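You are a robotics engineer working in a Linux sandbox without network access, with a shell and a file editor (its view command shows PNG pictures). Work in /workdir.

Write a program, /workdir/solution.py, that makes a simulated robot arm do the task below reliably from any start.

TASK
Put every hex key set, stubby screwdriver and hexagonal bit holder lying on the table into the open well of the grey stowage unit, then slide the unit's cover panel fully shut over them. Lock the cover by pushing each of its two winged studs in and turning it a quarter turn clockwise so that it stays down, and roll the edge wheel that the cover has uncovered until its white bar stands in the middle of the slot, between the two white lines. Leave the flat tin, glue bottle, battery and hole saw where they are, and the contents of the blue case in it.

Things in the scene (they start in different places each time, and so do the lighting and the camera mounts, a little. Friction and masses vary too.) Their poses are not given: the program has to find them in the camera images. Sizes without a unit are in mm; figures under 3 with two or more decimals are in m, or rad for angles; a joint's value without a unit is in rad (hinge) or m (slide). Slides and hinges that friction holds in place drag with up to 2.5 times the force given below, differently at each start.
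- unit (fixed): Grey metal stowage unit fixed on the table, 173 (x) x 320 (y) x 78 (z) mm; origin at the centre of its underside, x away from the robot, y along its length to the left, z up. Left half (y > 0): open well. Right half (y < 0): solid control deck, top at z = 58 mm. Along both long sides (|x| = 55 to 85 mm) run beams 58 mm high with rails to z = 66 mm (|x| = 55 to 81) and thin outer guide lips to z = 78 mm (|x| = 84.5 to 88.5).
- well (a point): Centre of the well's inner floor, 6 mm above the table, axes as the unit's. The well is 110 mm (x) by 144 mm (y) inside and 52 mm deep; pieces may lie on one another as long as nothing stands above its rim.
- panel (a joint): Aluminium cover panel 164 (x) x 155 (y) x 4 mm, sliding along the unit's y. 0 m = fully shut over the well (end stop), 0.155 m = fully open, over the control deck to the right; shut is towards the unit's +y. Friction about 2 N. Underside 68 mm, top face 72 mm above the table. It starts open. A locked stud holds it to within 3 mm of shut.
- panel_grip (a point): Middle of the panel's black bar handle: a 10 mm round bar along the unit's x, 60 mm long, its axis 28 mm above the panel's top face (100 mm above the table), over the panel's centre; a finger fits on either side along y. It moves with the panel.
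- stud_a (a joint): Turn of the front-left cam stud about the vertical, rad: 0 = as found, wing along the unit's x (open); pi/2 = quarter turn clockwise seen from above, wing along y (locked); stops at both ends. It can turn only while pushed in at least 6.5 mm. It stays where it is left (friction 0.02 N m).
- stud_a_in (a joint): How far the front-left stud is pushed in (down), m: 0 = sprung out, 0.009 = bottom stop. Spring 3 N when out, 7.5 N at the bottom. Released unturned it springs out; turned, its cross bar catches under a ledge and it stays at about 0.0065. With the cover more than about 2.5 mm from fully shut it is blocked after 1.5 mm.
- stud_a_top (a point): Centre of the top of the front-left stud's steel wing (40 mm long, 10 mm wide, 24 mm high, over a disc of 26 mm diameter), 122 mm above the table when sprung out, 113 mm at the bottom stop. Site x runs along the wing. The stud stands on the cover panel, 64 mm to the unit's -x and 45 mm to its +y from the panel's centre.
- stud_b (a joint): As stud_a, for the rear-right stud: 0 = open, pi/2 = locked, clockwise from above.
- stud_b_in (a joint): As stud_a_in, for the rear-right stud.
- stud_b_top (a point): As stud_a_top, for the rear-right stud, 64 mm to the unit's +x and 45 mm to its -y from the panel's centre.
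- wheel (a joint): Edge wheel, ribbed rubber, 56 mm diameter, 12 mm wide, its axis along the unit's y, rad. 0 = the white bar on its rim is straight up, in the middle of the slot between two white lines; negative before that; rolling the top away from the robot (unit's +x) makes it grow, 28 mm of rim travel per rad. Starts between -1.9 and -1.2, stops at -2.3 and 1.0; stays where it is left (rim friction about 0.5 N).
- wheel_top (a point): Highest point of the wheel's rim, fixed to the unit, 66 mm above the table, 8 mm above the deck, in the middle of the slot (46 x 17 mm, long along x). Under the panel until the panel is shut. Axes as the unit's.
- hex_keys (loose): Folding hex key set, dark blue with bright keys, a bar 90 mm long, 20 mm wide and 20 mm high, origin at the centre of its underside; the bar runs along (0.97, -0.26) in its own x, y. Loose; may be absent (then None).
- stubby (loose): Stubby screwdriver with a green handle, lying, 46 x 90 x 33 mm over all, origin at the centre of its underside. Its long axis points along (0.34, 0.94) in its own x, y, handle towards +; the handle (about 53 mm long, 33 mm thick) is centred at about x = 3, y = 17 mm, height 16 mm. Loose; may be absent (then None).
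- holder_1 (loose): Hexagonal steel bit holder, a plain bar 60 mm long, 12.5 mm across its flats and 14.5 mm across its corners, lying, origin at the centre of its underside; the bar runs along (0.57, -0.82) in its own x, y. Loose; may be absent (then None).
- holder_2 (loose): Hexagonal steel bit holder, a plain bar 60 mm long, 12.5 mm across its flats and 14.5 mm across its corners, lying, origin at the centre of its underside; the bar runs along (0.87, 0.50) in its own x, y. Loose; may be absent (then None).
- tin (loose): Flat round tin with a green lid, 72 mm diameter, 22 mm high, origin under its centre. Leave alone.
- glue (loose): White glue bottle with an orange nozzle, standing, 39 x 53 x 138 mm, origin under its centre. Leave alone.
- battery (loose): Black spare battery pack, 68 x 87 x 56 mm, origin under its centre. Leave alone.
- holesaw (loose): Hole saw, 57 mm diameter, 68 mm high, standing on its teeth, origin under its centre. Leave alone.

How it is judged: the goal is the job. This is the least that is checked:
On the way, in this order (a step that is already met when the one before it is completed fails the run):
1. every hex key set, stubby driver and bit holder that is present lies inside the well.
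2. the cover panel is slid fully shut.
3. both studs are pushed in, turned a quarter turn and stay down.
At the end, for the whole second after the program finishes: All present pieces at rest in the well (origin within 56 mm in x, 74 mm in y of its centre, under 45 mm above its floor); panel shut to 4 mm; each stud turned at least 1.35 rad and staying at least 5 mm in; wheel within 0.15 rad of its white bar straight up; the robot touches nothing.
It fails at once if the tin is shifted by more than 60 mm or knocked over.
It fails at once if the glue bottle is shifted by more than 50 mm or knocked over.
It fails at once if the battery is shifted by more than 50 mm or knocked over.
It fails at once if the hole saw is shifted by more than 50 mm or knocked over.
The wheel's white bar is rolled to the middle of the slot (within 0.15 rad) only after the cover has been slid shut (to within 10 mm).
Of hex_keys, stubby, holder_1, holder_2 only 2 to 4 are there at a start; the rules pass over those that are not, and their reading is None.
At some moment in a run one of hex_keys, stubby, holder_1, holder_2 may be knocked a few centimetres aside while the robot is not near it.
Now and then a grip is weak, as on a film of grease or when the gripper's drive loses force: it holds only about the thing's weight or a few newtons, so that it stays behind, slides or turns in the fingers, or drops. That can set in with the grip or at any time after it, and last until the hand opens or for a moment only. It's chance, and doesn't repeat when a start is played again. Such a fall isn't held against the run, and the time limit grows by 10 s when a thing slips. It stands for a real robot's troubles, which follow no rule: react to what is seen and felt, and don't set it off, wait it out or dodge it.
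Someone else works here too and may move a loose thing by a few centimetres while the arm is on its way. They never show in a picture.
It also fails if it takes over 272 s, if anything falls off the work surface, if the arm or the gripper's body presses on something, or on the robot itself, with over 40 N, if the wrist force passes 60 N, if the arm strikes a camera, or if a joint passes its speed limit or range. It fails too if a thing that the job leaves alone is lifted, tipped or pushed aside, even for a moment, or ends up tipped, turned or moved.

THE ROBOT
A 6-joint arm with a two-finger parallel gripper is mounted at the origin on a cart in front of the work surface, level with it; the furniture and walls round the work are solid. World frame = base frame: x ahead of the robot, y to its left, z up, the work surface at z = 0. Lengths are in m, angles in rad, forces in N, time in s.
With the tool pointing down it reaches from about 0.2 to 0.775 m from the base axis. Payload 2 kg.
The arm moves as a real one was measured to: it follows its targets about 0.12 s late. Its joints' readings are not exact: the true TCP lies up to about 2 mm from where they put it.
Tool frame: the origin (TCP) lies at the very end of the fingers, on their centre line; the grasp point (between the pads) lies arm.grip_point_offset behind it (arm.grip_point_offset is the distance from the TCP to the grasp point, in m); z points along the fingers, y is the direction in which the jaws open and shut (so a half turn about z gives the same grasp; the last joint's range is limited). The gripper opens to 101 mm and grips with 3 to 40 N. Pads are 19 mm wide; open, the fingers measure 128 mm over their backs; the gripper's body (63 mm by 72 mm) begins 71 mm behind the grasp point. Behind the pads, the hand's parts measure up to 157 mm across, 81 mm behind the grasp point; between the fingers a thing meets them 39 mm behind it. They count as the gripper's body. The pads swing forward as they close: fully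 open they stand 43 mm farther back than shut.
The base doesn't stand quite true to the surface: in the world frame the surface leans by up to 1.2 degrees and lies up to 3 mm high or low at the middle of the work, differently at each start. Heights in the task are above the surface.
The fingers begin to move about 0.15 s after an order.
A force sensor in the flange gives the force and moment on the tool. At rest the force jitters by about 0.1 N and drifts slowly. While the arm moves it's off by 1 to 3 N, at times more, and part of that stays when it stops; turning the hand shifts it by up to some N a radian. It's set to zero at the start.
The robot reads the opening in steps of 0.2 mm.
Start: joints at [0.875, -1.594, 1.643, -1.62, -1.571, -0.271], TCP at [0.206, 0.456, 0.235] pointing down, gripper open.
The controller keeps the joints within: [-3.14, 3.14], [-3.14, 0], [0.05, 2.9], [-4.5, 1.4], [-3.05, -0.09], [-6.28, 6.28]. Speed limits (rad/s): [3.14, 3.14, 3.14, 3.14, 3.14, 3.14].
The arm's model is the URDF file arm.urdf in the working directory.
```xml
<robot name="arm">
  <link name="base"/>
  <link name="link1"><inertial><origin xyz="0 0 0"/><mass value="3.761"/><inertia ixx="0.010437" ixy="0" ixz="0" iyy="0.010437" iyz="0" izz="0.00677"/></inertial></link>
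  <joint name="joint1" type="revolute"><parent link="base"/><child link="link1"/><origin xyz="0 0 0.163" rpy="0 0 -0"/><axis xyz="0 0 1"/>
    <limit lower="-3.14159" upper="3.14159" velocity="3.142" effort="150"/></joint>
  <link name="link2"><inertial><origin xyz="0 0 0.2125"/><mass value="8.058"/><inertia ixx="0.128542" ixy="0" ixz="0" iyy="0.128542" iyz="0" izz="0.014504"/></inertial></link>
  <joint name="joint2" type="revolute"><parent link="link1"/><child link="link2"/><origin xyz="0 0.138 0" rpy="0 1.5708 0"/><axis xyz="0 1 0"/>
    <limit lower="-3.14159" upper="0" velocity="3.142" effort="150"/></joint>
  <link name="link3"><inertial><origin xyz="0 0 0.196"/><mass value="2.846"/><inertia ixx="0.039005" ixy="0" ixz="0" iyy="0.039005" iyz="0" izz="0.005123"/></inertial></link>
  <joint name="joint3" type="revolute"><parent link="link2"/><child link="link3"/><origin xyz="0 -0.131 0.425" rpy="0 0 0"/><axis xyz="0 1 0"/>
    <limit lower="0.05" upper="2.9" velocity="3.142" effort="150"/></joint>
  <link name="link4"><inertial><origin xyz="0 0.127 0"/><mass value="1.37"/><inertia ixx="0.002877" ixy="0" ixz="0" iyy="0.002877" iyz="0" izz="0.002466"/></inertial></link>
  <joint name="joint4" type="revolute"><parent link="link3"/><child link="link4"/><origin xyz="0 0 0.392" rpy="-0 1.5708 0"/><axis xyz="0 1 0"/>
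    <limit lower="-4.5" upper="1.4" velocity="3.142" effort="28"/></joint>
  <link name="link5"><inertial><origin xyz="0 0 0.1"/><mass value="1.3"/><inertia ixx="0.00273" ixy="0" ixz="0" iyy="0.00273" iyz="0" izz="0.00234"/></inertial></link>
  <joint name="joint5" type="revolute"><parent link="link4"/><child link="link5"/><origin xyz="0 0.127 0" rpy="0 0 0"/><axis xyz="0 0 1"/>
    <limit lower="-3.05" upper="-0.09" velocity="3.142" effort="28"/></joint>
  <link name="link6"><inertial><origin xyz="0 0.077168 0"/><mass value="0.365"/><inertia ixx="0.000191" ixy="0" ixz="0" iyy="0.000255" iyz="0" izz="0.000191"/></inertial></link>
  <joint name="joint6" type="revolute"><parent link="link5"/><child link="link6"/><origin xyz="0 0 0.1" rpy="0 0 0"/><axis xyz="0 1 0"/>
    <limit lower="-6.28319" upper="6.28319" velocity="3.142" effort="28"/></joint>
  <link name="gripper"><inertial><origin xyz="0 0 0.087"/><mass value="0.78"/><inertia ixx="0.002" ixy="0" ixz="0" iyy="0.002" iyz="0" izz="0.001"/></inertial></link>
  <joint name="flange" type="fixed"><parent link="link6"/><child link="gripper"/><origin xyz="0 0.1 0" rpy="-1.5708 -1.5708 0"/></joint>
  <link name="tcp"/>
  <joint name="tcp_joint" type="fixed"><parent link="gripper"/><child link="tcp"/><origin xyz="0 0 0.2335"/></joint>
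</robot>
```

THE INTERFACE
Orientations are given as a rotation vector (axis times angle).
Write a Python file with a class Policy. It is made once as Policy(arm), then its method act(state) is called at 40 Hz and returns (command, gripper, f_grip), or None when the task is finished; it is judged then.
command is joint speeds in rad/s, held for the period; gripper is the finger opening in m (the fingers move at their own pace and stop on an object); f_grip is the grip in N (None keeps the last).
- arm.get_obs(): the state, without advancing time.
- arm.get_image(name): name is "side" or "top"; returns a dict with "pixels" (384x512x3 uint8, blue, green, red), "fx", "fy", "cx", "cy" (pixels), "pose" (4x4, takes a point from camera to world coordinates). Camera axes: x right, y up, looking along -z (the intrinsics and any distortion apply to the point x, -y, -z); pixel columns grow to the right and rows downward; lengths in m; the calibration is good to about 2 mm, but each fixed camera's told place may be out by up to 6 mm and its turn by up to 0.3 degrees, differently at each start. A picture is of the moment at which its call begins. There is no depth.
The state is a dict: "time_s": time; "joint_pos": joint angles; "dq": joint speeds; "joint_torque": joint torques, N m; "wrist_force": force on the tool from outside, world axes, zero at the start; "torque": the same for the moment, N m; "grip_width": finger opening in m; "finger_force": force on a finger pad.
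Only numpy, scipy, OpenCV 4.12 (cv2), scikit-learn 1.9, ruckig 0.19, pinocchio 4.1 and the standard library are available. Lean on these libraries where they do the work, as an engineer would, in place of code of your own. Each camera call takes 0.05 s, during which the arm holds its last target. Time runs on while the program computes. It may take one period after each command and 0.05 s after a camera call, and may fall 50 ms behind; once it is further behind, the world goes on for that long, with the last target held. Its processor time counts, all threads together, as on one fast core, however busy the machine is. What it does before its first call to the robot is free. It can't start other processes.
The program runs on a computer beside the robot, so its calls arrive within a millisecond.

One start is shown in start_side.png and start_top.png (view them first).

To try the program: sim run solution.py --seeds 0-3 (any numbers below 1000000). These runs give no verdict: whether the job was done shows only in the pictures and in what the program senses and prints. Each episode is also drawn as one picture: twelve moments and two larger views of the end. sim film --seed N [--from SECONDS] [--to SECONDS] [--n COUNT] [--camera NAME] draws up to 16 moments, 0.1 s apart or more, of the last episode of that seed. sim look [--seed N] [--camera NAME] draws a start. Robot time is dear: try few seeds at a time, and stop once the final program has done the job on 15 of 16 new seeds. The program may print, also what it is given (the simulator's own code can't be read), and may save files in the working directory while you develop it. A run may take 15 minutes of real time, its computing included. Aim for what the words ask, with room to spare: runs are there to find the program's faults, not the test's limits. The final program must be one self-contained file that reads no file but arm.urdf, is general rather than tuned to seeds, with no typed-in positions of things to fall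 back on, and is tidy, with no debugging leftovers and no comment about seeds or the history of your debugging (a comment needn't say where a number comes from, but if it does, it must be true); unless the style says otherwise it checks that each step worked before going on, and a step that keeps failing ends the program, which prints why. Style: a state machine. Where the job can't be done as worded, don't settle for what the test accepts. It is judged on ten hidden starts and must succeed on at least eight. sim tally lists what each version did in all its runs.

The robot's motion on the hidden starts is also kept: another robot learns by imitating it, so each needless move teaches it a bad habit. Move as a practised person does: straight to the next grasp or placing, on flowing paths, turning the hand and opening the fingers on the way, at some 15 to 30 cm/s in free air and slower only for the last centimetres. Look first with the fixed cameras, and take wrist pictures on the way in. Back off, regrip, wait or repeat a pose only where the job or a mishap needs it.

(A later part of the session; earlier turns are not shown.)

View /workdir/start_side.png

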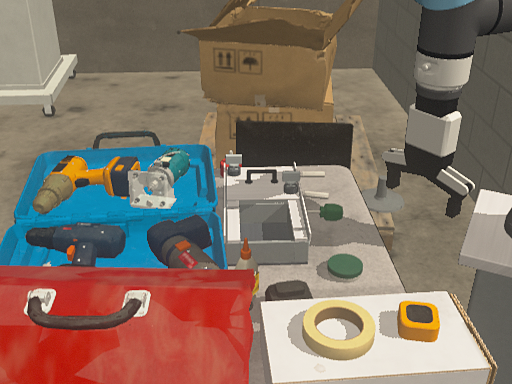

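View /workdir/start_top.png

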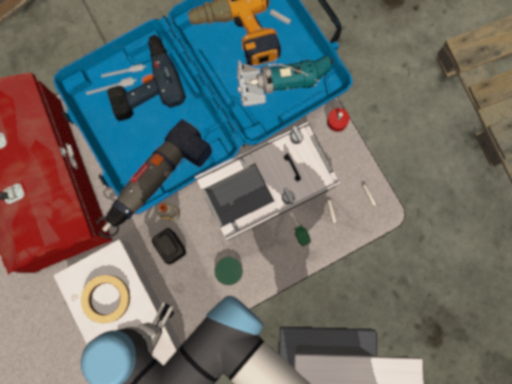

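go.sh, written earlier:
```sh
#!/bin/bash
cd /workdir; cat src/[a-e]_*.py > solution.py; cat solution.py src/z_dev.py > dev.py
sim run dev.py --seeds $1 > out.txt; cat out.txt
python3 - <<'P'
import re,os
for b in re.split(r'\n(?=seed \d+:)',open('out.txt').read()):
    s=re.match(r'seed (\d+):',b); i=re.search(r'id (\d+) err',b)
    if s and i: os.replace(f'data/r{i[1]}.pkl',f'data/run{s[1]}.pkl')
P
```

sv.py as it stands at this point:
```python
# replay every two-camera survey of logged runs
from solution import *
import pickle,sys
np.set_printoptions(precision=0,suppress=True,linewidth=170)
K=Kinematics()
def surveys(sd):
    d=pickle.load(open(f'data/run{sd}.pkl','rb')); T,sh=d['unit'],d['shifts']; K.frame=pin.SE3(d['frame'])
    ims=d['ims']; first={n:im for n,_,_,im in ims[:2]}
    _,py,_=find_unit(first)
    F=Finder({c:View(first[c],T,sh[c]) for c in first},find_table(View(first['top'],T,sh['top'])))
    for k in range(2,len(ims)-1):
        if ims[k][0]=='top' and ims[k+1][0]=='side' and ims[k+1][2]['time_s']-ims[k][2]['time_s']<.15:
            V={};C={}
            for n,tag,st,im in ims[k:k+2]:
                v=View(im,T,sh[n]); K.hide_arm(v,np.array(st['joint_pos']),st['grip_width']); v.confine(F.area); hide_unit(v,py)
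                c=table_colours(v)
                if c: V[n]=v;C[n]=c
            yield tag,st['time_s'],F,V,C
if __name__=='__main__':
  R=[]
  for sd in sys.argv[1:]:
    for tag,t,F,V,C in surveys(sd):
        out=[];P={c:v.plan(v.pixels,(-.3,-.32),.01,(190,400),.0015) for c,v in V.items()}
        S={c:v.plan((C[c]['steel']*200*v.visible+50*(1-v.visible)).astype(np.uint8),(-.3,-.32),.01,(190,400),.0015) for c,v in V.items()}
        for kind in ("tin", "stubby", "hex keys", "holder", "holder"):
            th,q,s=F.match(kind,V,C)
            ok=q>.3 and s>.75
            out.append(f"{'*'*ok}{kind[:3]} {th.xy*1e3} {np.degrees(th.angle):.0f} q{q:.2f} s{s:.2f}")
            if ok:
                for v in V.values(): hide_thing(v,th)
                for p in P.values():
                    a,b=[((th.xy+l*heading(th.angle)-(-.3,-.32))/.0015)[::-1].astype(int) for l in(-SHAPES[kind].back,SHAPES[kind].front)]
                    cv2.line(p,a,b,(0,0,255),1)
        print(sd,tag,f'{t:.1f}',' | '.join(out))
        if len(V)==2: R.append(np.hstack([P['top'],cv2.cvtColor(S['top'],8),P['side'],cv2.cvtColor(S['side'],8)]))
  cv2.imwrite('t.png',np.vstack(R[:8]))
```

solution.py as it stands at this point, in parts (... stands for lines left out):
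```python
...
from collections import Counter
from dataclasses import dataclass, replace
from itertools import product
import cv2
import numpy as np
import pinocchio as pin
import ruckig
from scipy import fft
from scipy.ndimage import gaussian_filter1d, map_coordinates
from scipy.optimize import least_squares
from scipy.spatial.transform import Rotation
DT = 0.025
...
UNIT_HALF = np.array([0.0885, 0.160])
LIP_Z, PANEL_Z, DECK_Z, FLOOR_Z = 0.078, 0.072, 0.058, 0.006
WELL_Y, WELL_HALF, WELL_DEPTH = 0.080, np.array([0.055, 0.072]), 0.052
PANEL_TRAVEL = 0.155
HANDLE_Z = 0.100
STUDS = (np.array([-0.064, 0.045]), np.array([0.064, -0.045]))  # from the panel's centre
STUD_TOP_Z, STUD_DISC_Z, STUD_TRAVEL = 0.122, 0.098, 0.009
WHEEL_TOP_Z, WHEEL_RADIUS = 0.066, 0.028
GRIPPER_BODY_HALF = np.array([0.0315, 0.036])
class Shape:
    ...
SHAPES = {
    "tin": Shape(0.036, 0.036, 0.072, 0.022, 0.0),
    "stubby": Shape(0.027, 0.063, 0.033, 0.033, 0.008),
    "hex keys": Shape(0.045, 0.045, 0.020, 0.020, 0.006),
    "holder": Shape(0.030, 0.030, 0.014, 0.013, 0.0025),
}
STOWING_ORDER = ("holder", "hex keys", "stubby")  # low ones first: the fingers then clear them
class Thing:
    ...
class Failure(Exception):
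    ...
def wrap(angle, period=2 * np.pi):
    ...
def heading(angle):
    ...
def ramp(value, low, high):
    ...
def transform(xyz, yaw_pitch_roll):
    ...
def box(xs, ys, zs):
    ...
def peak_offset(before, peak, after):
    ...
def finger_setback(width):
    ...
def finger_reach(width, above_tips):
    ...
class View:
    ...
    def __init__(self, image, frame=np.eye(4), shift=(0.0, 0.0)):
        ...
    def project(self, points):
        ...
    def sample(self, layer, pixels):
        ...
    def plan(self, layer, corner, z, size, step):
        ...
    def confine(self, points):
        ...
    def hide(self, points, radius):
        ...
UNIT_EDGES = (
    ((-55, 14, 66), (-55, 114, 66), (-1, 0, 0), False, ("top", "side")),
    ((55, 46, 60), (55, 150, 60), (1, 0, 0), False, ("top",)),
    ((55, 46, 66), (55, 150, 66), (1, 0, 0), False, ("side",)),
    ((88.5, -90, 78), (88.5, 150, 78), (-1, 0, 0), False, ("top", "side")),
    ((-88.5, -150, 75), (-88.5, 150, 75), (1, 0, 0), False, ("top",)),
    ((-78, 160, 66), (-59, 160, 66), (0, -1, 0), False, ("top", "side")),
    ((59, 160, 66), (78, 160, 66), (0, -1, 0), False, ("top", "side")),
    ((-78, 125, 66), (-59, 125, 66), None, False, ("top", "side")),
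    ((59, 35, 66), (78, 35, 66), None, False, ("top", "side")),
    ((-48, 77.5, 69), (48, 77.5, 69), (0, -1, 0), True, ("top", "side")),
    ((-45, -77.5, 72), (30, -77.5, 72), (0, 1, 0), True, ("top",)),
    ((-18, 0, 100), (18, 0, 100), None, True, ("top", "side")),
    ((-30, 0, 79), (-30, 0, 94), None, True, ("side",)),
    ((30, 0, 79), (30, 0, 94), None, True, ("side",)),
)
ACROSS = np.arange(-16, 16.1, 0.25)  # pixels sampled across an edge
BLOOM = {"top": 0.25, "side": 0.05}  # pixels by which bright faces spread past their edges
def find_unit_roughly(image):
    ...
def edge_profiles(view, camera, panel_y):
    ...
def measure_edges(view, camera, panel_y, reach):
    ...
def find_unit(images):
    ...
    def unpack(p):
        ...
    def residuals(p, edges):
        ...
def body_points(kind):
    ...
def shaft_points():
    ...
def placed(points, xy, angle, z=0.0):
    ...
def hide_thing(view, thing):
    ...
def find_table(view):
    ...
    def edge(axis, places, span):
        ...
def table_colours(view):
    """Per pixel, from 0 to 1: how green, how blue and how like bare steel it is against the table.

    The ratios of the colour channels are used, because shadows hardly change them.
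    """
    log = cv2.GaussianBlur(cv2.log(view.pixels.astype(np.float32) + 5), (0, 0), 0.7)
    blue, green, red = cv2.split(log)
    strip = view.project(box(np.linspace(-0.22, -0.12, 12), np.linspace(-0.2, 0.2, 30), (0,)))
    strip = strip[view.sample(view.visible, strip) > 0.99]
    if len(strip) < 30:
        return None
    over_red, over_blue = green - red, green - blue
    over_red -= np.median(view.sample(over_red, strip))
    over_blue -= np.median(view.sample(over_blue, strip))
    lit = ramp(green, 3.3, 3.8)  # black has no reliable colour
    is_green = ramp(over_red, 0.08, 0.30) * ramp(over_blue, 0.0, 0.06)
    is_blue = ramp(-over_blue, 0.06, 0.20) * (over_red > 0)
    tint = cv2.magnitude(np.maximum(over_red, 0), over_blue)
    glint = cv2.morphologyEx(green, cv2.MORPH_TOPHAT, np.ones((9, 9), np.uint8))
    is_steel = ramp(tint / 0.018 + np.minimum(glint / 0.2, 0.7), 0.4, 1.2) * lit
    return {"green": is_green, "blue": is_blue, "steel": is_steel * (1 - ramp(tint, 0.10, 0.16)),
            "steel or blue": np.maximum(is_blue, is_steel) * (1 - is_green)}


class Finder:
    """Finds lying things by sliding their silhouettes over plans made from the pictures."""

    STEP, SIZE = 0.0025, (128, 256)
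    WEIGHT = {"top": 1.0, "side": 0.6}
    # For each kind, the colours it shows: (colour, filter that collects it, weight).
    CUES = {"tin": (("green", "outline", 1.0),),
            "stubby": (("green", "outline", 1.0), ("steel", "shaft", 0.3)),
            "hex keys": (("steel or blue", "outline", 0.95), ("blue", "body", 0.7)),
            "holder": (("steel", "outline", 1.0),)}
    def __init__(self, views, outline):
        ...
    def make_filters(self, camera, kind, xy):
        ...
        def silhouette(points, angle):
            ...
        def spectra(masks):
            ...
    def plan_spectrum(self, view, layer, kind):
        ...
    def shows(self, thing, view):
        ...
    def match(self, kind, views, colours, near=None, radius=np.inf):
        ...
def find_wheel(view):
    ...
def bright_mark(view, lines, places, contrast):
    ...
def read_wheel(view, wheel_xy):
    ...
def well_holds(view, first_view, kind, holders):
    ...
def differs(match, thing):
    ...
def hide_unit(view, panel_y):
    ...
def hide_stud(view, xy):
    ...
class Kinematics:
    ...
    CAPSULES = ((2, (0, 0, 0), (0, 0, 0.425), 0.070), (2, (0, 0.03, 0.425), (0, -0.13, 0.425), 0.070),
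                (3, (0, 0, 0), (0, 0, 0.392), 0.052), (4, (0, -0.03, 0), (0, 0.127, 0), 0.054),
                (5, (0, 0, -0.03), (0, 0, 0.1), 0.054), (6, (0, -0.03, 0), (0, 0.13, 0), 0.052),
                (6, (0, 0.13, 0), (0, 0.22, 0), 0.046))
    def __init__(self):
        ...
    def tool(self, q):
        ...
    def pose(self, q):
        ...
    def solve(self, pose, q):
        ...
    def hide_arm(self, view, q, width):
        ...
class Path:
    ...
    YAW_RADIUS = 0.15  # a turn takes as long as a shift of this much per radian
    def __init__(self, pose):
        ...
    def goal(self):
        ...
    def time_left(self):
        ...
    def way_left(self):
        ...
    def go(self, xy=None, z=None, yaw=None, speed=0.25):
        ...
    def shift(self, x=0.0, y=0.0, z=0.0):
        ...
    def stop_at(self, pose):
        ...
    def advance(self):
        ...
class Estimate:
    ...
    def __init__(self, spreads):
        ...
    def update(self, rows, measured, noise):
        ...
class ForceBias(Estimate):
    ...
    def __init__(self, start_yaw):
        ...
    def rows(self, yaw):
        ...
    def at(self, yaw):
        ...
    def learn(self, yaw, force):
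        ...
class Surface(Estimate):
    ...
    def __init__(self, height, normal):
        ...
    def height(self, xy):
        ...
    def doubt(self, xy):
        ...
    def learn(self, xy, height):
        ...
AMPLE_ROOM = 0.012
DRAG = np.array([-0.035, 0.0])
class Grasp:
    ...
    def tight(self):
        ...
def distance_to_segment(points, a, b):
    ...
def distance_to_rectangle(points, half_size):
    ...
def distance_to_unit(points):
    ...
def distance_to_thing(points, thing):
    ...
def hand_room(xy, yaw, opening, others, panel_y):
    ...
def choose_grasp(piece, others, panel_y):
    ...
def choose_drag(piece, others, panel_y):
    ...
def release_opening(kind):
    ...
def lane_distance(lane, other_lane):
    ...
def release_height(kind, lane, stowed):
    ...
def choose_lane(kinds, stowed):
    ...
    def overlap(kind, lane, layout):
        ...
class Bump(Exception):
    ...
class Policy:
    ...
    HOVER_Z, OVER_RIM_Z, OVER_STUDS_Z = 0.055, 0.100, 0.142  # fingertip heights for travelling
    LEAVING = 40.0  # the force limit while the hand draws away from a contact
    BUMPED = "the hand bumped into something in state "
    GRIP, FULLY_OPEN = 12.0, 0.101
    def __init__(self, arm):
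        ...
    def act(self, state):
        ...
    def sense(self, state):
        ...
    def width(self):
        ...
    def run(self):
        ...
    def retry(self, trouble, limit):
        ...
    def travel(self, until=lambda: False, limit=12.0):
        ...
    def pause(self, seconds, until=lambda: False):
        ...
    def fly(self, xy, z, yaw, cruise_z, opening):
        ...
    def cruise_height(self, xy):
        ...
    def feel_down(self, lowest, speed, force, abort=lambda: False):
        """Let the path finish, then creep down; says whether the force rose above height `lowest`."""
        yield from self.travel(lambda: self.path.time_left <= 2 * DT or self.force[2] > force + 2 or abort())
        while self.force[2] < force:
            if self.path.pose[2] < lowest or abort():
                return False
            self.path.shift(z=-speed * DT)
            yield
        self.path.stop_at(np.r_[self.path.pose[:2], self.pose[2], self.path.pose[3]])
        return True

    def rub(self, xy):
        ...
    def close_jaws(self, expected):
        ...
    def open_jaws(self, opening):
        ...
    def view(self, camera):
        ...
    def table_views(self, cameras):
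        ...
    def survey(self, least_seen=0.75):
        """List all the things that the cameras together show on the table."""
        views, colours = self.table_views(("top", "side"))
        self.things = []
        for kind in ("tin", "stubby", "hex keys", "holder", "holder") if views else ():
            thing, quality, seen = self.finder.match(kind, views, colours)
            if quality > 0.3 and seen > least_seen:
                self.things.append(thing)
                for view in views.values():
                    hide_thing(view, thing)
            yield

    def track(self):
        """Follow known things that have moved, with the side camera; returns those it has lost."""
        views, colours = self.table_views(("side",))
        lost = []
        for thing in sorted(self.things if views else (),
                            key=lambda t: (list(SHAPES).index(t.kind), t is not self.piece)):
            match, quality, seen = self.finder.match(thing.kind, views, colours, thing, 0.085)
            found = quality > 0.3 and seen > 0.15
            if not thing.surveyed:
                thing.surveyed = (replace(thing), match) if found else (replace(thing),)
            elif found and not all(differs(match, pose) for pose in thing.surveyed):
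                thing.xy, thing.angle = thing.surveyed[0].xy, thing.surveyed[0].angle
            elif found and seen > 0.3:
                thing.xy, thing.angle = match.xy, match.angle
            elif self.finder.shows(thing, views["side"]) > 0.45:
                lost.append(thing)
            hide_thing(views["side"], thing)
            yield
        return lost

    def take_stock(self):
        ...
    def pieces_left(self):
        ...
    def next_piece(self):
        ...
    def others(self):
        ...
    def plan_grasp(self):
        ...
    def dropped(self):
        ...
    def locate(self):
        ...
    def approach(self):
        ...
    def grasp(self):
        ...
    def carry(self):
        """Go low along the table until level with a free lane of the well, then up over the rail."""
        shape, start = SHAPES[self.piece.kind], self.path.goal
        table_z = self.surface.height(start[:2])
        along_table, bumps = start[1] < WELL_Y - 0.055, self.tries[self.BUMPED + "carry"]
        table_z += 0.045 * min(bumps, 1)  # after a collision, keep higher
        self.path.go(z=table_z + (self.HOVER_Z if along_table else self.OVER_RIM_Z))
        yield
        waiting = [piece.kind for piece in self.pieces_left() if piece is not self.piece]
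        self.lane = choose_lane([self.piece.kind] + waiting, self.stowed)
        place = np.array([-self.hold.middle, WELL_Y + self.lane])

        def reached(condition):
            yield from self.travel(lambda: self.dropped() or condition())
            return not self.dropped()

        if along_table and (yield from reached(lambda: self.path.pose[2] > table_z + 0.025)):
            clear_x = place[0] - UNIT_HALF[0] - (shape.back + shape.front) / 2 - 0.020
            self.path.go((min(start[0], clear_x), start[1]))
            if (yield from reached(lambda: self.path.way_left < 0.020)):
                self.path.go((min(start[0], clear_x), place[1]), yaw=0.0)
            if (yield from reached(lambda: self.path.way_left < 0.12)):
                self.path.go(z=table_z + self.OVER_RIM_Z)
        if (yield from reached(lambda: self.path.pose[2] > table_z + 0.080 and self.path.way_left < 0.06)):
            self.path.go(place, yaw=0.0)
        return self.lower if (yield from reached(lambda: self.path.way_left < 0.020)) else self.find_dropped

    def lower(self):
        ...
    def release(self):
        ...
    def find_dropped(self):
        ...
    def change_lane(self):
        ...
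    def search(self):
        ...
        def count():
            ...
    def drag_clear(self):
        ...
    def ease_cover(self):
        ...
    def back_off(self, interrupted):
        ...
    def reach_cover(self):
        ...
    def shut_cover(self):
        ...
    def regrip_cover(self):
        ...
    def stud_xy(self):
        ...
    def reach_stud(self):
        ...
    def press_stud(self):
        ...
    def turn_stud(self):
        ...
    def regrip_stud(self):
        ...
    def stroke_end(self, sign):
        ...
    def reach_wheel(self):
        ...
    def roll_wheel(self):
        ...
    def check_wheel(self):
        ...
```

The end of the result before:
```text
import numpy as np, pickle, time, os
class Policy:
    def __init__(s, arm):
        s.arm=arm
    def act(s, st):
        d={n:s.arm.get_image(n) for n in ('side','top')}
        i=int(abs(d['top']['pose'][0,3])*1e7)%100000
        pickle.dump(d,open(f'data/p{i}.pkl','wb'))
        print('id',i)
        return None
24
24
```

```bash
cd /workdir && cat > sv2.py <<'E'
from solution import *
import pickle,sys,glob,sv
np.set_printoptions(precision=0,suppress=True,linewidth=170)
q0=np.array([0.8747, -1.5939,  1.6434, -1.6203, -1.5708, -0.2713]); K=Kinematics()
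def starts(files):
  for f in files:
    d=pickle.load(open(f,'rb')); T,py,sh=find_unit(d); K.frame=pin.SE3(T)
    F=Finder({c:View(d[c],T,sh[c]) for c in d},find_table(View(d['top'],T,sh['top'])))
    V={c:View(d[c],T,sh[c]) for c in d}
    for v in V.values(): v.confine(F.area); K.hide_arm(v,q0,.101); hide_unit(v,py)
    yield f,F,V,{c:table_colours(v) for c,v in V.items()}
if __name__=='__main__':
  R=[]
  for f,F,V,C in starts(sorted(glob.glob(sys.argv[1]))):
    out=[]; v=V['top']; p=v.plan(v.pixels,(-.28,-.32),.01,(150,400),.0015)
    S=v.plan((C['top']['steel']*200*v.visible+50*(1-v.visible)).astype(np.uint8),(-.28,-.32),.01,(150,400),.0015)
    for kind in ("tin", "stubby", "hex keys", "holder", "holder"):
        th,q,s=F.match(kind,V,C); ok=q>.3 and s>.75
        out.append(f"{'*'*ok}{kind[:3]} {th.xy*1e3} {np.degrees(th.angle):.0f} q{q:.2f} s{s:.2f}")
        if ok:
            for v in V.values(): hide_thing(v,th)
            a=((th.xy-(-.28,-.32))/.0015)[::-1].astype(int); cv2.circle(p,a,2,{'tin':(0,255,255),'stubby':(255,0,255),'hex keys':(255,255,0),'holder':(0,0,255)}[kind],-1)
    print(len(R),' | '.join(out[1:])); cv2.putText(p,str(len(R)),(3,15),0,.5,(0,255,255),1)
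    R.append(np.hstack([p,cv2.cvtColor(S,8)]))
  R+=[R[0]*0]*(len(R)%2)
  cv2.imwrite('t.png',np.vstack([np.hstack(R[i:i+2]) for i in range(0,len(R),2)]))
E
python3 sv2.py 'data/p*.pkl'
```

View /workdir/t.png

```text
0 stu [-69.   4.] 179 q1.87 s0.01 | hex [ -57. -106.] 80 q0.00 s0.00 | *hol [-154.  116.] 16 q0.60 s1.60 | *hol [-148.    0.] 3 q0.49 s1.54
1 stu [-71. 124.] -178 q3.80 s0.01 | *hex [-150.  121.] 170 q0.60 s1.59 | *hol [-147.  -94.] -3 q0.65 s1.55 | *hol [-140. -199.] 6 q0.56 s1.46
2 *stu [-168. -123.] 9 q0.96 s1.60 | hex [-260.  272.] 72 q0.10 s0.44 | *hol [-130. -218.] 19 q0.68 s1.39 | hol [-260.  272.] 52 q0.03 s0.45
3 stu [-71.  17.] 178 q2.50 s0.05 | *hex [-153.   19.] 9 q0.71 s1.48 | *hol [-139.  218.] 168 q0.57 s1.60 | hol [-60.  15.] 91 q0.00 s-0.00
4 stu [-71.  79.] 180 q1.56 s0.02 | *hex [-160. -239.] 12 q0.48 s1.46 | *hol [-150.   75.] 3 q0.54 s1.59 | hol [-87. -29.] 118 q0.20 s0.15
5 *stu [-164.  -13.] 3 q0.87 s1.60 | *hex [-145. -110.] 173 q0.60 s1.42 | *hol [-141.   93.] 173 q0.50 s1.56 | hol [ -89. -107.] 143 q0.01 s0.22
6 stu [-72.  91.] -179 q2.52 s0.02 | *hex [-148. -216.] 161 q0.67 s1.43 | *hol [-143.   90.] 171 q0.67 s1.58 | hol [-63. -33.] 69 q0.00 s0.00
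7 *stu [-148. -185.] -2 q0.72 s1.59 | *hex [-154.   27.] 18 q0.64 s1.55 | *hol [-126.  -84.] 10 q0.67 s1.38 | *hol [-164.  239.] 12 q0.58 s1.60
8 *stu [-161.   68.] 11 q0.78 s1.60 | hex [-52. -25.] 125 q0.00 s-0.00 | *hol [-141.  184.] 9 q0.58 s1.60 | hol [-153.   69.] 21 q0.07 s0.03
9 *stu [-180. -193.] 1 q0.89 s1.60 | hex [-243.  279.] 62 q0.20 s0.42 | *hol [-146.  235.] 159 q0.67 s1.43 | hol [-243.  279.] 51 q0.04 s0.51
10 *stu [-177.  202.] -9 q0.81 s1.21 | *hex [-162. -119.] 0 q0.59 s1.59 | *hol [-144.   90.] 10 q0.60 s1.60 | *hol [-164.  -13.] -4 q0.51 s1.60
11 stu [-68. 149.] 167 q2.20 s0.01 | *hex [-158.  169.] 174 q0.56 s1.31 | *hol [-166. -251.] 171 q0.67 s1.60 | hol [-257.  222.] 55 q0.14 s0.48
12 *stu [-169.  201.] -19 q0.87 s1.36 | *hex [-132. -116.] 17 q0.56 s1.30 | hol [-131. -219.] 50 q0.00 s0.00 | hol [-131. -219.] 50 q0.00 s0.00
13 *stu [-176.  219.] 12 q0.73 s1.60 | *hex [-148.  125.] 172 q0.53 s1.60 | *hol [-145.  -87.] 16 q0.68 s1.59 | *hol [-139. -197.] 171 q0.61 s1.50
14 *stu [-164.   30.] -1 q0.78 s1.51 | *hex [-138.  147.] 14 q0.61 s1.54 | *hol [-146.  246.] 172 q0.60 s1.60 | *hol [-160. -181.] 8 q0.49 s1.56
15 stu [-72.  58.] -180 q1.27 s0.03 | hex [-265.  228.] 64 q0.16 s0.41 | *hol [-148. -252.] 19 q0.63 s1.52 | *hol [-152.   56.] 1 q0.58 s1.60
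16 *stu [-164.  124.] 11 q0.80 s1.60 | *hex [-144.  -75.] 16 q0.58 s1.45 | *hol [-143.   30.] 167 q0.46 s1.52 | hol [-157. -235.] 130 q0.03 s0.53
17 *stu [-167.  -77.] 0 q0.84 s1.60 | *hex [-152.  241.] 163 q0.59 s1.39 | *hol [-135.   31.] 2 q0.52 s1.47 | *hol [-151.  134.] 16 q0.47 s1.60
18 *stu [-163.  -18.] 20 q0.98 s1.60 | *hex [-144. -114.] 12 q0.73 s1.51 | *hol [-142. -223.] 0 q0.63 s1.50 | *hol [-167.  204.] 7 q0.60 s1.48
19 stu [-169.  215.] 178 q1.32 s0.00 | *hex [-165. -186.] 167 q0.50 s1.60 | *hol [-155.  125.] 19 q0.60 s1.60 | *hol [-164.   30.] 6 q0.52 s1.60
20 *stu [-162.  190.] -2 q0.93 s1.52 | hex [-238.  251.] 63 q0.07 s0.43 | *hol [-144.   93.] 167 q0.56 s1.56 | hol [-53.  15.] 160 q0.00 s0.00
21 *stu [-176.  145.] -1 q0.82 s1.60 | hex [-145. -322.] 118 q0.05 s0.48 | *hol [-155.   43.] 17 q0.58 s1.60 | hol [-178. -318.] 128 q0.08 s0.33
22 *stu [-159.  243.] -0 q1.02 s1.07 | hex [-124.  137.] 173 q0.09 s1.28 | *hol [-140.  139.] 172 q0.59 s1.60 | *hol [-154.  -75.] 174 q0.52 s1.60
23 stu [-73.  88.] 179 q1.12 s0.03 | hex [-265.  250.] 76 q0.24 s0.44 | *hol [-155.   78.] 18 q0.64 s1.60 | *hol [-162.  179.] 10 q0.47 s1.53
```

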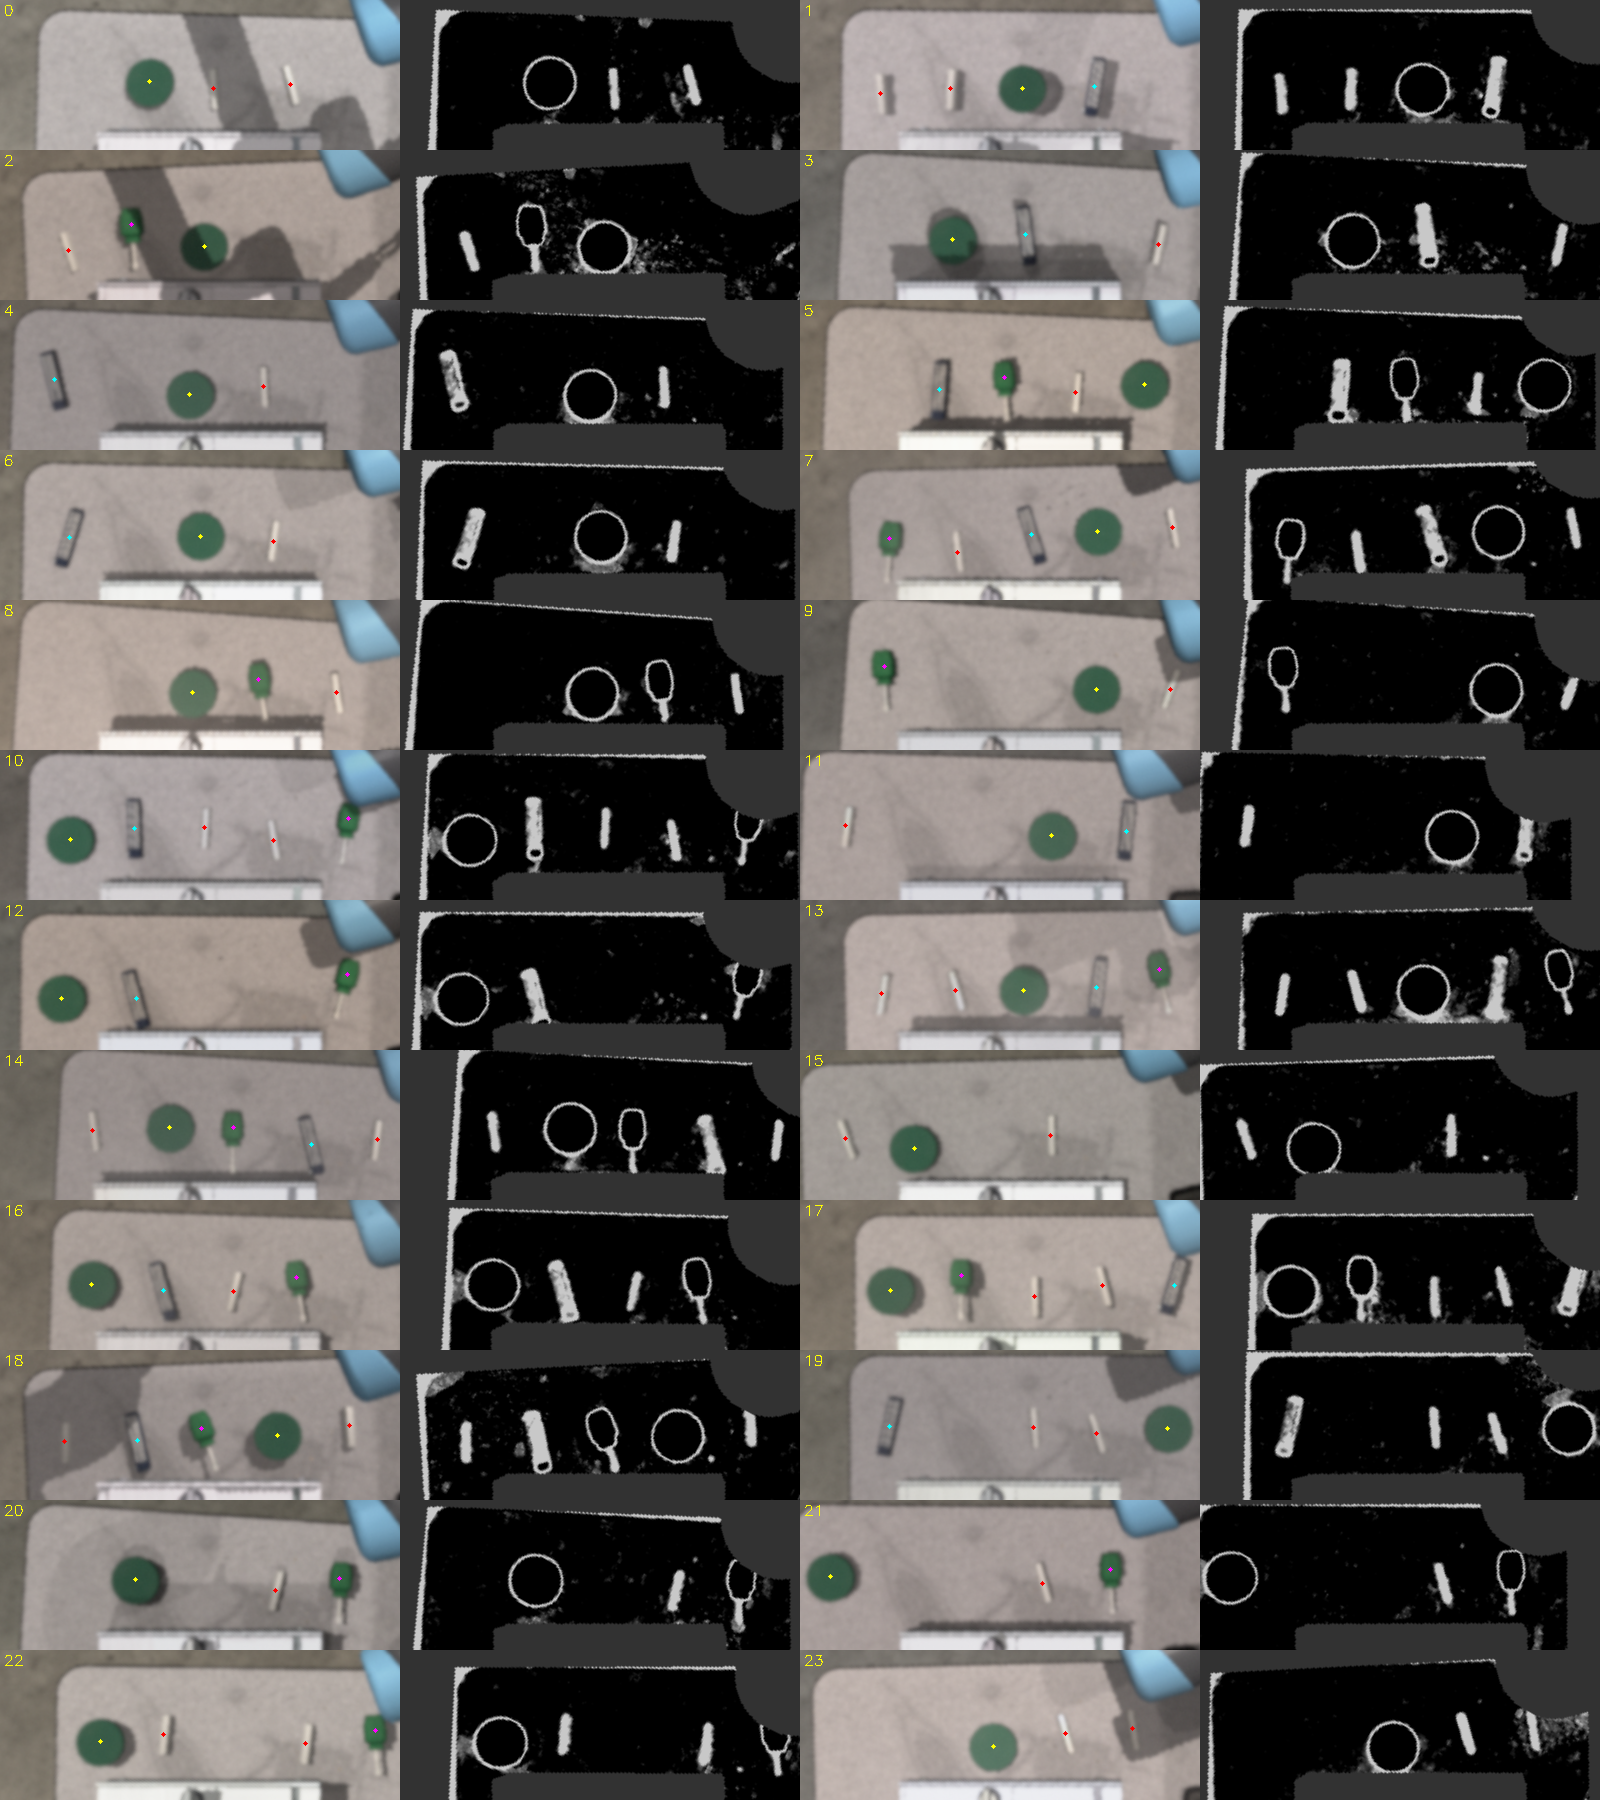

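```bash
cd /workdir && cat > sv3.py <<'E'
from solution import *
import glob,sv,sv2
def feats(v,th):
    log=cv2.GaussianBlur(cv2.log(v.pixels.astype(np.float32)+5),(0,0),.7); b,g,r=cv2.split(log)
    strip=v.project(box(np.linspace(-.22,-.12,12),np.linspace(-.2,.2,30),(0,))); strip=strip[v.sample(v.visible,strip)>.99]
    a,c=g-r,g-b; a-=np.median(v.sample(a,strip)); c-=np.median(v.sample(c,strip))
    gl=cv2.morphologyEx(g,cv2.MORPH_TOPHAT,np.ones((9,9),np.uint8))
    S=SHAPES[th.kind]; P=v.project(placed(box(np.linspace(-.8,.8,12)*S.back,(-.003,0,.003),(S.height*.8,)),th.xy,th.angle))
    return [np.median(v.sample(x,P)) for x in(a,c,gl,g)]
rows=[]
def go(name,F,V,C):
    if 'top' not in V: return
    import copy; v0=copy.deepcopy(V['top'])
    for kind in ("tin", "stubby", "hex keys", "holder", "holder"):
        th,q,s=F.match(kind,V,C)
        if q>.3 and s>.75:
            if kind[0]=='h': rows.append((kind,abs(abs(wrap(th.angle,np.pi))-1.57)<.3,name,feats(v0,th)))
            for v in V.values(): hide_thing(v,th)
for f,F,V,C in sv2.starts(glob.glob('data/[ps][0-9]*.pkl')): go(f,F,V,C)
for sd in (100,102,20,21,22,23,24,12):
    for tag,t,F,V,C in sv.surveys(sd): go(f'{sd}{tag}',F,V,C)
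np.set_printoptions(precision=3,suppress=True)
for k in('holder','hex keys'):
    X=np.array([r[3] for r in rows if r[0]==k and not r[1]]); print(k,len(X)); print(np.percentile(X,[0,3,10,50,100],axis=0))
    for r in rows:
        if r[0]==k and r[1]: print('  wall',r[2],np.array(r[3]))
E
python3 sv3.py
```

```text
holder 81
[[ 0.005 -0.052  0.044  4.727]
 [ 0.006 -0.027  0.101  4.822]
 [ 0.007 -0.015  0.112  5.129]
 [ 0.01   0.019  0.192  5.271]
 [ 0.088  0.024  0.271  5.411]]
  wall 100reach_cover [ 0.014 -0.016  0.018  4.728]
  wall 100search [ 0.013 -0.017  0.011  4.701]
  wall 100search [ 0.013 -0.018  0.012  4.702]
  wall 102locate [ 0.017 -0.012  0.002  4.454]
  wall 102search [ 0.016 -0.012  0.002  4.453]
  wall 102search [ 0.017 -0.012  0.002  4.452]
  wall 102search [ 0.014 -0.01   0.015  4.516]
hex keys 41
[[ 0.015 -0.014  0.03   4.484]
 [ 0.015 -0.011  0.031  4.663]
 [ 0.015 -0.009  0.035  4.855]
 [ 0.017 -0.005  0.059  4.949]
 [ 0.021  0.     0.279  5.103]]
  wall 100search [ 0.019 -0.026  0.001  4.697]
  wall 100search [ 0.018 -0.026  0.001  4.696]
```

```bash
cd /workdir && cat > ev.py <<'E'
from solution import *
import glob,sv,sv2,collections,copy
np.set_printoptions(precision=2,suppress=True,linewidth=170)
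R=collections.defaultdict(list)
def go(name,F,V,C,side=True):
    V2={'side':copy.deepcopy(V['side'])} if 'side' in V else None; found=[]
    for kind in ("tin", "stubby", "hex keys", "holder", "holder"):
        th,q,s=F.match(kind,V,C)
        wall=abs(abs(wrap(th.angle,np.pi))-1.57)<.3 and th.xy[0]>-.115 and kind!='tin'
        if wall and s>.45 and q>.1: print('wall',name,kind,round(q,2),round(s,2))
        elif s>.45: R[kind+(' yes' if q>.3 else ' no')].append(q)
        if q>.3 and s>.75:
            if not wall: found.append(th)
            for v in V.values(): hide_thing(v,th)
    if side:
      for th in found:
        if th.kind in('tin','stubby'): F.make_filters('side',th.kind,th.xy)
        n,q,s=F.match(th.kind,V2,C,th,.085)
        R['side '+th.kind].append(np.r_[(n.xy-th.xy)*1e3,np.degrees(wrap(n.angle-th.angle,np.pi)),q])
        hide_thing(V2['side'],n)
for f,F,V,C in sv2.starts(glob.glob('data/[ps][0-9]*.pkl')): go(f,F,V,C)
for sd in (100,102,20,21,22,23,24,12,13,15,3,4,5,6):
    for tag,t,F,V,C in sv.surveys(sd):
        if V: go(f'{sd}{tag}',F,V,C,False)
for k,v in sorted(R.items()):
    v=np.array(v)
    if v.ndim==1: print(k,len(v),np.sort(v)[:4],np.sort(v)[-4:])
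    else: print(k,len(v),'rms',np.sqrt((v**2).mean(0)),'min',v.min(0),'max',v.max(0))
E
python3 ev.py; python3 - <<'E'
p='src/b_vision.py'; s=open(p).read()
s=s.replace("""    is_steel = ramp(tint / 0.018 + np.minimum(glint / 0.2, 0.7), 0.4, 1.2) * lit
""","""    shade = ramp(np.percentile(view.sample(green, strip), 80) - green, 0.15, 0.3).astype(np.float32)
    dull = 1 - ramp(cv2.dilate(glint, np.ones((3, 3), np.uint8)), 0.025, 0.055)
    lit *= 1 - shade * dull  # reflected light tints a shadow, so there only what gleams counts as steel
    is_steel = ramp(tint / 0.018 + np.minimum(glint / 0.2, 0.7), 0.4, 1.2) * lit
""")
open(p,'w').write(s)
E
cat src/[a-e]_*.py > solution.py; echo; python3 ev.py
```

```text
wall 100reach_cover hex keys 0.46 0.46
wall 100reach_cover holder 0.56 0.83
wall 100search hex keys 0.64 0.79
wall 100search holder 0.61 0.8
wall 100search hex keys 0.63 0.79
wall 100search holder 0.63 0.8
wall 102locate holder 0.53 0.92
wall 102search holder 0.51 0.92
wall 102search holder 0.54 0.69
wall 102search holder 0.55 0.92
wall 102search holder 0.41 0.83
hex keys no 7 [0.03 0.04 0.05 0.09] [0.09 0.09 0.14 0.14]
hex keys yes 47 [0.48 0.48 0.49 0.49] [0.69 0.71 0.73 0.78]
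holder no 14 [0.   0.03 0.03 0.04] [0.14 0.19 0.19 0.2 ]
holder yes 94 [0.36 0.36 0.43 0.46] [0.7  0.71 0.73 0.73]
side hex keys 31 rms [2.13 2.84 3.44 0.78] min [ -6.87  -2.43 -10.98   0.54] max [1.37 6.25 4.84 0.98]
side holder 69 rms [1.6  2.46 2.06 0.6 ] min [-7.76 -5.81 -4.    0.34] max [1.85 2.4  5.47 0.72]
side stubby 33 rms [0.79 2.57 3.82 0.91] min [ -0.87  -5.92 -12.34   0.68] max [2.8  6.69 5.   1.06]
side tin 44 rms [1.06 3.1  0.   0.78] min [-3.32 -7.25  0.    0.45] max [1.33 2.44 0.   0.87]
stubby yes 51 [0.61 0.72 0.73 0.76] [0.96 0.97 0.98 1.02]
tin yes 80 [0.6  0.64 0.66 0.67] [0.83 0.84 0.84 0.85]

hex keys no 35 [0.05 0.08 0.09 0.09] [0.28 0.28 0.28 0.3 ]
hex keys yes 16 [0.31 0.33 0.33 0.34] [0.56 0.56 0.59 0.59]
holder no 15 [0.04 0.06 0.06 0.06] [0.22 0.22 0.25 0.25]
holder yes 92 [0.33 0.34 0.34 0.34] [0.68 0.69 0.7  0.7 ]
side hex keys 11 rms [3.11 2.61 3.61 0.85] min [-5.29 -2.45 -9.97  0.45] max [0.27 4.49 2.39 0.93]
side holder 68 rms [1.65 3.09 2.86 0.57] min [-7.75 -6.53 -1.47 -0.03] max [1.15 1.18 6.68 0.73]
side stubby 33 rms [0.78 2.57 3.75 0.91] min [ -0.87  -5.92 -12.34   0.68] max [2.75 6.79 5.08 1.06]
side tin 44 rms [1.06 3.1  0.   0.78] min [-3.32 -7.25  0.    0.45] max [1.33 2.44 0.   0.87]
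stubby yes 51 [0.61 0.72 0.73 0.76] [0.96 0.97 0.98 1.02]
tin yes 80 [0.6  0.64 0.66 0.67] [0.83 0.84 0.84 0.85]
```

```bash
cd /workdir && python3 - <<'E'
p='src/b_vision.py'; s=open(p).read()
s=s.replace("""    shade = ramp(np.percentile(view.sample(green, strip), 80) - green, 0.15, 0.3).astype(np.float32)
    dull = 1 - ramp(cv2.dilate(glint, np.ones((3, 3), np.uint8)), 0.025, 0.055)
    lit *= 1 - shade * dull  # reflected light tints a shadow, so there only what gleams counts as steel
""","")
s=s.replace("""            "steel or blue": np.maximum(is_blue, is_steel) * (1 - is_green)}
""","""            "steel or blue": np.maximum(is_blue, is_steel) * (1 - is_green), "glint": glint}


def gleam(thing, views, colours):
    \"\"\"How much brighter than their surroundings a thing's bright parts are, in the camera that shows it most.\"\"\"
    shape = SHAPES[thing.kind]
    top = placed(box(np.linspace(-0.8, 0.8, 12) * shape.back, (-0.003, 0, 0.003), (0.8 * shape.height,)),
                 thing.xy, thing.angle)
    return max(np.percentile(view.sample(colours[camera]["glint"] * view.visible, view.project(top)), 65)
               for camera, view in views.items())
""")
s=s.replace('''"""Per pixel, from 0 to 1: how green, how blue and how like bare steel it is against the table.
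''','''"""Per pixel, from 0 to 1: how green, how blue and how like bare steel it is against the table, and its glint.
''')
open(p,'w').write(s)
E
cat src/[a-e]_*.py > solution.py; cat > sv4.py <<'E'
from solution import *
import glob,sv,sv2,collections
np.set_printoptions(precision=3,suppress=True,linewidth=170)
R=collections.defaultdict(list)
def go(name,F,V,C):
    for kind in ("tin", "stubby", "hex keys", "holder", "holder"):
        th,q,s=F.match(kind,V,C)
        if q>.3 and s>.45:
            wall=abs(abs(wrap(th.angle,np.pi))-1.57)<.3
            if kind[0]=='h': R[kind,wall].append([gleam(th,{c:V[c]},C) if c in V else 0 for c in('top','side')])
            for v in V.values(): hide_thing(v,th)
for f,F,V,C in sv2.starts(glob.glob('data/[ps][0-9]*.pkl')): go(f,F,V,C)
for sd in (100,102,20,21,22,23,24,12,13,15,3,4,5,6,8,10,11):
    for tag,t,F,V,C in sv.surveys(sd):
        if V: go(f'{sd}{tag}',F,V,C)
for k,v in R.items():
    v=np.array(v); print(k,len(v)); 
    if k[1]: print(v.T)
    else: print(np.sort(v[:,0])[:8],np.sort(v[:,1])[:8],np.sort(v.max(1))[:8])
E
python3 sv4.py
```

```text
('hex keys', np.False_) 52
[0.036 0.039 0.046 0.047 0.052 0.052 0.053 0.054] [0.017 0.021 0.029 0.034 0.052 0.058 0.061 0.063] [0.052 0.07  0.075 0.075 0.076 0.077 0.078 0.078]
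('holder', np.False_) 100
[0.    0.074 0.082 0.085 0.108 0.114 0.117 0.117] [0.01  0.023 0.034 0.043 0.045 0.069 0.081 0.103] [0.043 0.074 0.141 0.142 0.144 0.155 0.16  0.164]
('hex keys', np.True_) 3
[[0.005 0.005 0.004]
 [0.    0.    0.   ]]
('holder', np.True_) 7
[[0.023 0.021 0.004 0.003 0.025 0.004 0.028]
 [0.    0.    0.    0.    0.    0.    0.   ]]
```

```bash
cd /workdir && python3 - <<'E'
p='src/b_vision.py'; s=open(p).read()
a=s.index('def gleam('); b=s.index('class Finder')
s=s[:a]+'''def is_wall_shadow(thing, views, colours):
    """Light thrown back from the unit tints its shadow like steel, but a real piece also gleams."""
    if thing.kind in ("tin", "stubby") or distance_to_unit(thing.xy) > 0.030:
        return False
    shape = SHAPES[thing.kind]
    top = placed(box(np.linspace(-0.8, 0.8, 12) * shape.back, (-0.003, 0, 0.003), (0.8 * shape.height,)),
                 thing.xy, thing.angle)
    return all(np.percentile(view.sample(colours[camera]["glint"] * view.visible, view.project(top)), 65) < 0.045
               for camera, view in views.items())


'''+s[b:]
s=s.replace('''"""Per pixel, from 0 to 1: how green, how blue and how like bare steel it is against the table, and its glint.
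''','''"""Per pixel: how green, how blue and how like bare steel it is against the table, and how it glints.
''')
open(p,'w').write(s)
p='src/e_policy.py'; s=open(p).read()
old=s[s.index('        for kind in ("tin", "stubby", "hex keys", "holder", "holder") if views'):s.index('    def track(self)')]
s=s.replace(old,'''        wanted = ["tin", "stubby", "hex keys", "holder", "holder"] if views else []
        while wanted:
            thing, quality, seen = self.finder.match(wanted[0], views, colours)
            found = quality > 0.3 and seen > least_seen
            if not found:
                wanted.pop(0)
            elif not is_wall_shadow(thing, views, colours):
                wanted.pop(0)
                self.things.append(thing)
            for view in views.values() if found else ():
                hide_thing(view, thing)
            yield

''')
s=s.replace('''        self.path.go(z=table_z + (self.HOVER_Z if along_table else self.OVER_RIM_Z))
        yield
''','''        self.path.go(z=table_z + (self.HOVER_Z if along_table else self.OVER_RIM_Z))
        yield
        if start[2] < table_z + 0.030:  # an end close to the unit would catch under its overhanging lip
            ends = self.piece.xy + np.outer((-shape.back, shape.front), heading(self.piece.angle))
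            start[0] -= np.clip(0.016 - distance_to_unit(ends).min(), 0.0, 0.016)
            self.path.go(start[:2])
''')
s=s.replace('"""Let the path finish, then creep down; says whether the force rose above height `lowest`."""','"""Let the path finish, then creep down to `lowest` at most; says whether `force` was met."""')
open(p,'w').write(s)
E
cat src/[a-e]_*.py > solution.py; grep -n "def carry" -A34 solution.py
```

```text
1112:    def carry(self):
1113-        """Go low along the table until level with a free lane of the well, then up over the rail."""
1114-        shape, start = SHAPES[self.piece.kind], self.path.goal
1115-        table_z = self.surface.height(start[:2])
1116-        along_table, bumps = start[1] < WELL_Y - 0.055, self.tries[self.BUMPED + "carry"]
1117-        table_z += 0.045 * min(bumps, 1)  # after a collision, keep higher
1118-        self.path.go(z=table_z + (self.HOVER_Z if along_table else self.OVER_RIM_Z))
1119-        yield
1120-        if start[2] < table_z + 0.030:  # an end close to the unit would catch under its overhanging lip
1121-            ends = self.piece.xy + np.outer((-shape.back, shape.front), heading(self.piece.angle))
1122-            start[0] -= np.clip(0.016 - distance_to_unit(ends).min(), 0.0, 0.016)
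1123-            self.path.go(start[:2])
1124-        waiting = [piece.kind for piece in self.pieces_left() if piece is not self.piece]
1125-        self.lane = choose_lane([self.piece.kind] + waiting, self.stowed)
1126-        place = np.array([-self.hold.middle, WELL_Y + self.lane])
1127-
1128-        def reached(condition):
1129-            yield from self.travel(lambda: self.dropped() or condition())
1130-            return not self.dropped()
1131-
1132-        if along_table and (yield from reached(lambda: self.path.pose[2] > table_z + 0.025)):
1133-            clear_x = place[0] - UNIT_HALF[0] - (shape.back + shape.front) / 2 - 0.020
1134-            self.path.go((min(start[0], clear_x), start[1]))
1135-            if (yield from reached(lambda: self.path.way_left < 0.020)):
1136-                self.path.go((min(start[0], clear_x), place[1]), yaw=0.0)
1137-            if (yield from reached(lambda: self.path.way_left < 0.12)):
1138-                self.path.go(z=table_z + self.OVER_RIM_Z)
1139-        if (yield from reached(lambda: self.path.pose[2] > table_z + 0.080 and self.path.way_left < 0.06)):
1140-            self.path.go(place, yaw=0.0)
1141-        return self.lower if (yield from reached(lambda: self.path.way_left < 0.020)) else self.find_dropped
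1142-
1143-    def lower(self):
1144-        """Go down briskly while the fingers are above all that is in the well, then by feel."""
1145-        shape, xy = SHAPES[self.piece.kind], self.path.goal[:2]
1146-        doubt = self.surface.doubt(xy)
```

```bash
cd /workdir && python3 - <<'E'
p='src/e_policy.py'; s=open(p).read()
s=s.replace("if start[2] < table_z + 0.030:  # an end close to the unit would catch under its overhanging lip","if distance_to_unit(start[:2]) > 0:  # an end close to the unit would catch under its overhanging lip")
old=s[s.index('        wanted = ["tin"'):s.index('    def track(self)')]
s=s.replace(old,'''        wanted = ["tin", "stubby", "hex keys", "holder", "holder"]
        while views and wanted:
            thing, quality, seen = self.finder.match(wanted.pop(0), views, colours)
            if quality > 0.3 and seen > least_seen:
                if is_wall_shadow(thing, views, colours):
                    wanted.insert(0, thing.kind)
                else:
                    self.things.append(thing)
                for view in views.values():
                    hide_thing(view, thing)
            yield

''')
open(p,'w').write(s)
E
./go.sh 100,102
```

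```text
seed 100: ran (48.93 s, 0.48 s of it while the program computed)
  peaks (forces smoothed over 0.04 s; joint_speed as a share of its limit): {'wrist_N': 17.03, 'joint_speed': 0.55}; upsets: ['holder_2 knocked at 10.3 s']
  printed:
    id 38732 err [2.9 1.2] plane [ 1.  -3.1  7.3] wheel [ -1.  -79.5] stowed [('hol', -25), ('hol', 20), ('hex', -5), ('stu', 25)]
    peaks {'grasp': 18, 'release': 12, 'shut_cover': 13, 'turn_stud': 20, 'roll_wheel': 11} vis 0.4 [2.3 1.4] angles [-0.426, 0.008]
seed 102: ran (38.24 s, 0.49 s of it while the program computed)
  peaks (forces smoothed over 0.04 s; joint_speed as a share of its limit): {'wrist_N': 18.32, 'joint_speed': 0.55}; upsets: ['holder_2 knocked at 10.5 s']
  printed:
    id 50782 err [1.  1.7] plane [ 0.4 13.   9.7] wheel [ -1. -80.] stowed [('hol', -25), ('hex', 25)]
    peaks {'grasp': 17, 'release': 12, 'reach_cover': 9, 'shut_cover': 14, 'turn_stud': 22, 'roll_wheel': 12} vis 3.8 [11.7  3.8] angles [-0.454, -0.006]
seed 100 drawn, picture: /workdir/pics/film_80_100.png
seed 102 drawn, picture: /workdir/pics/film_80_102.png
2 run
```

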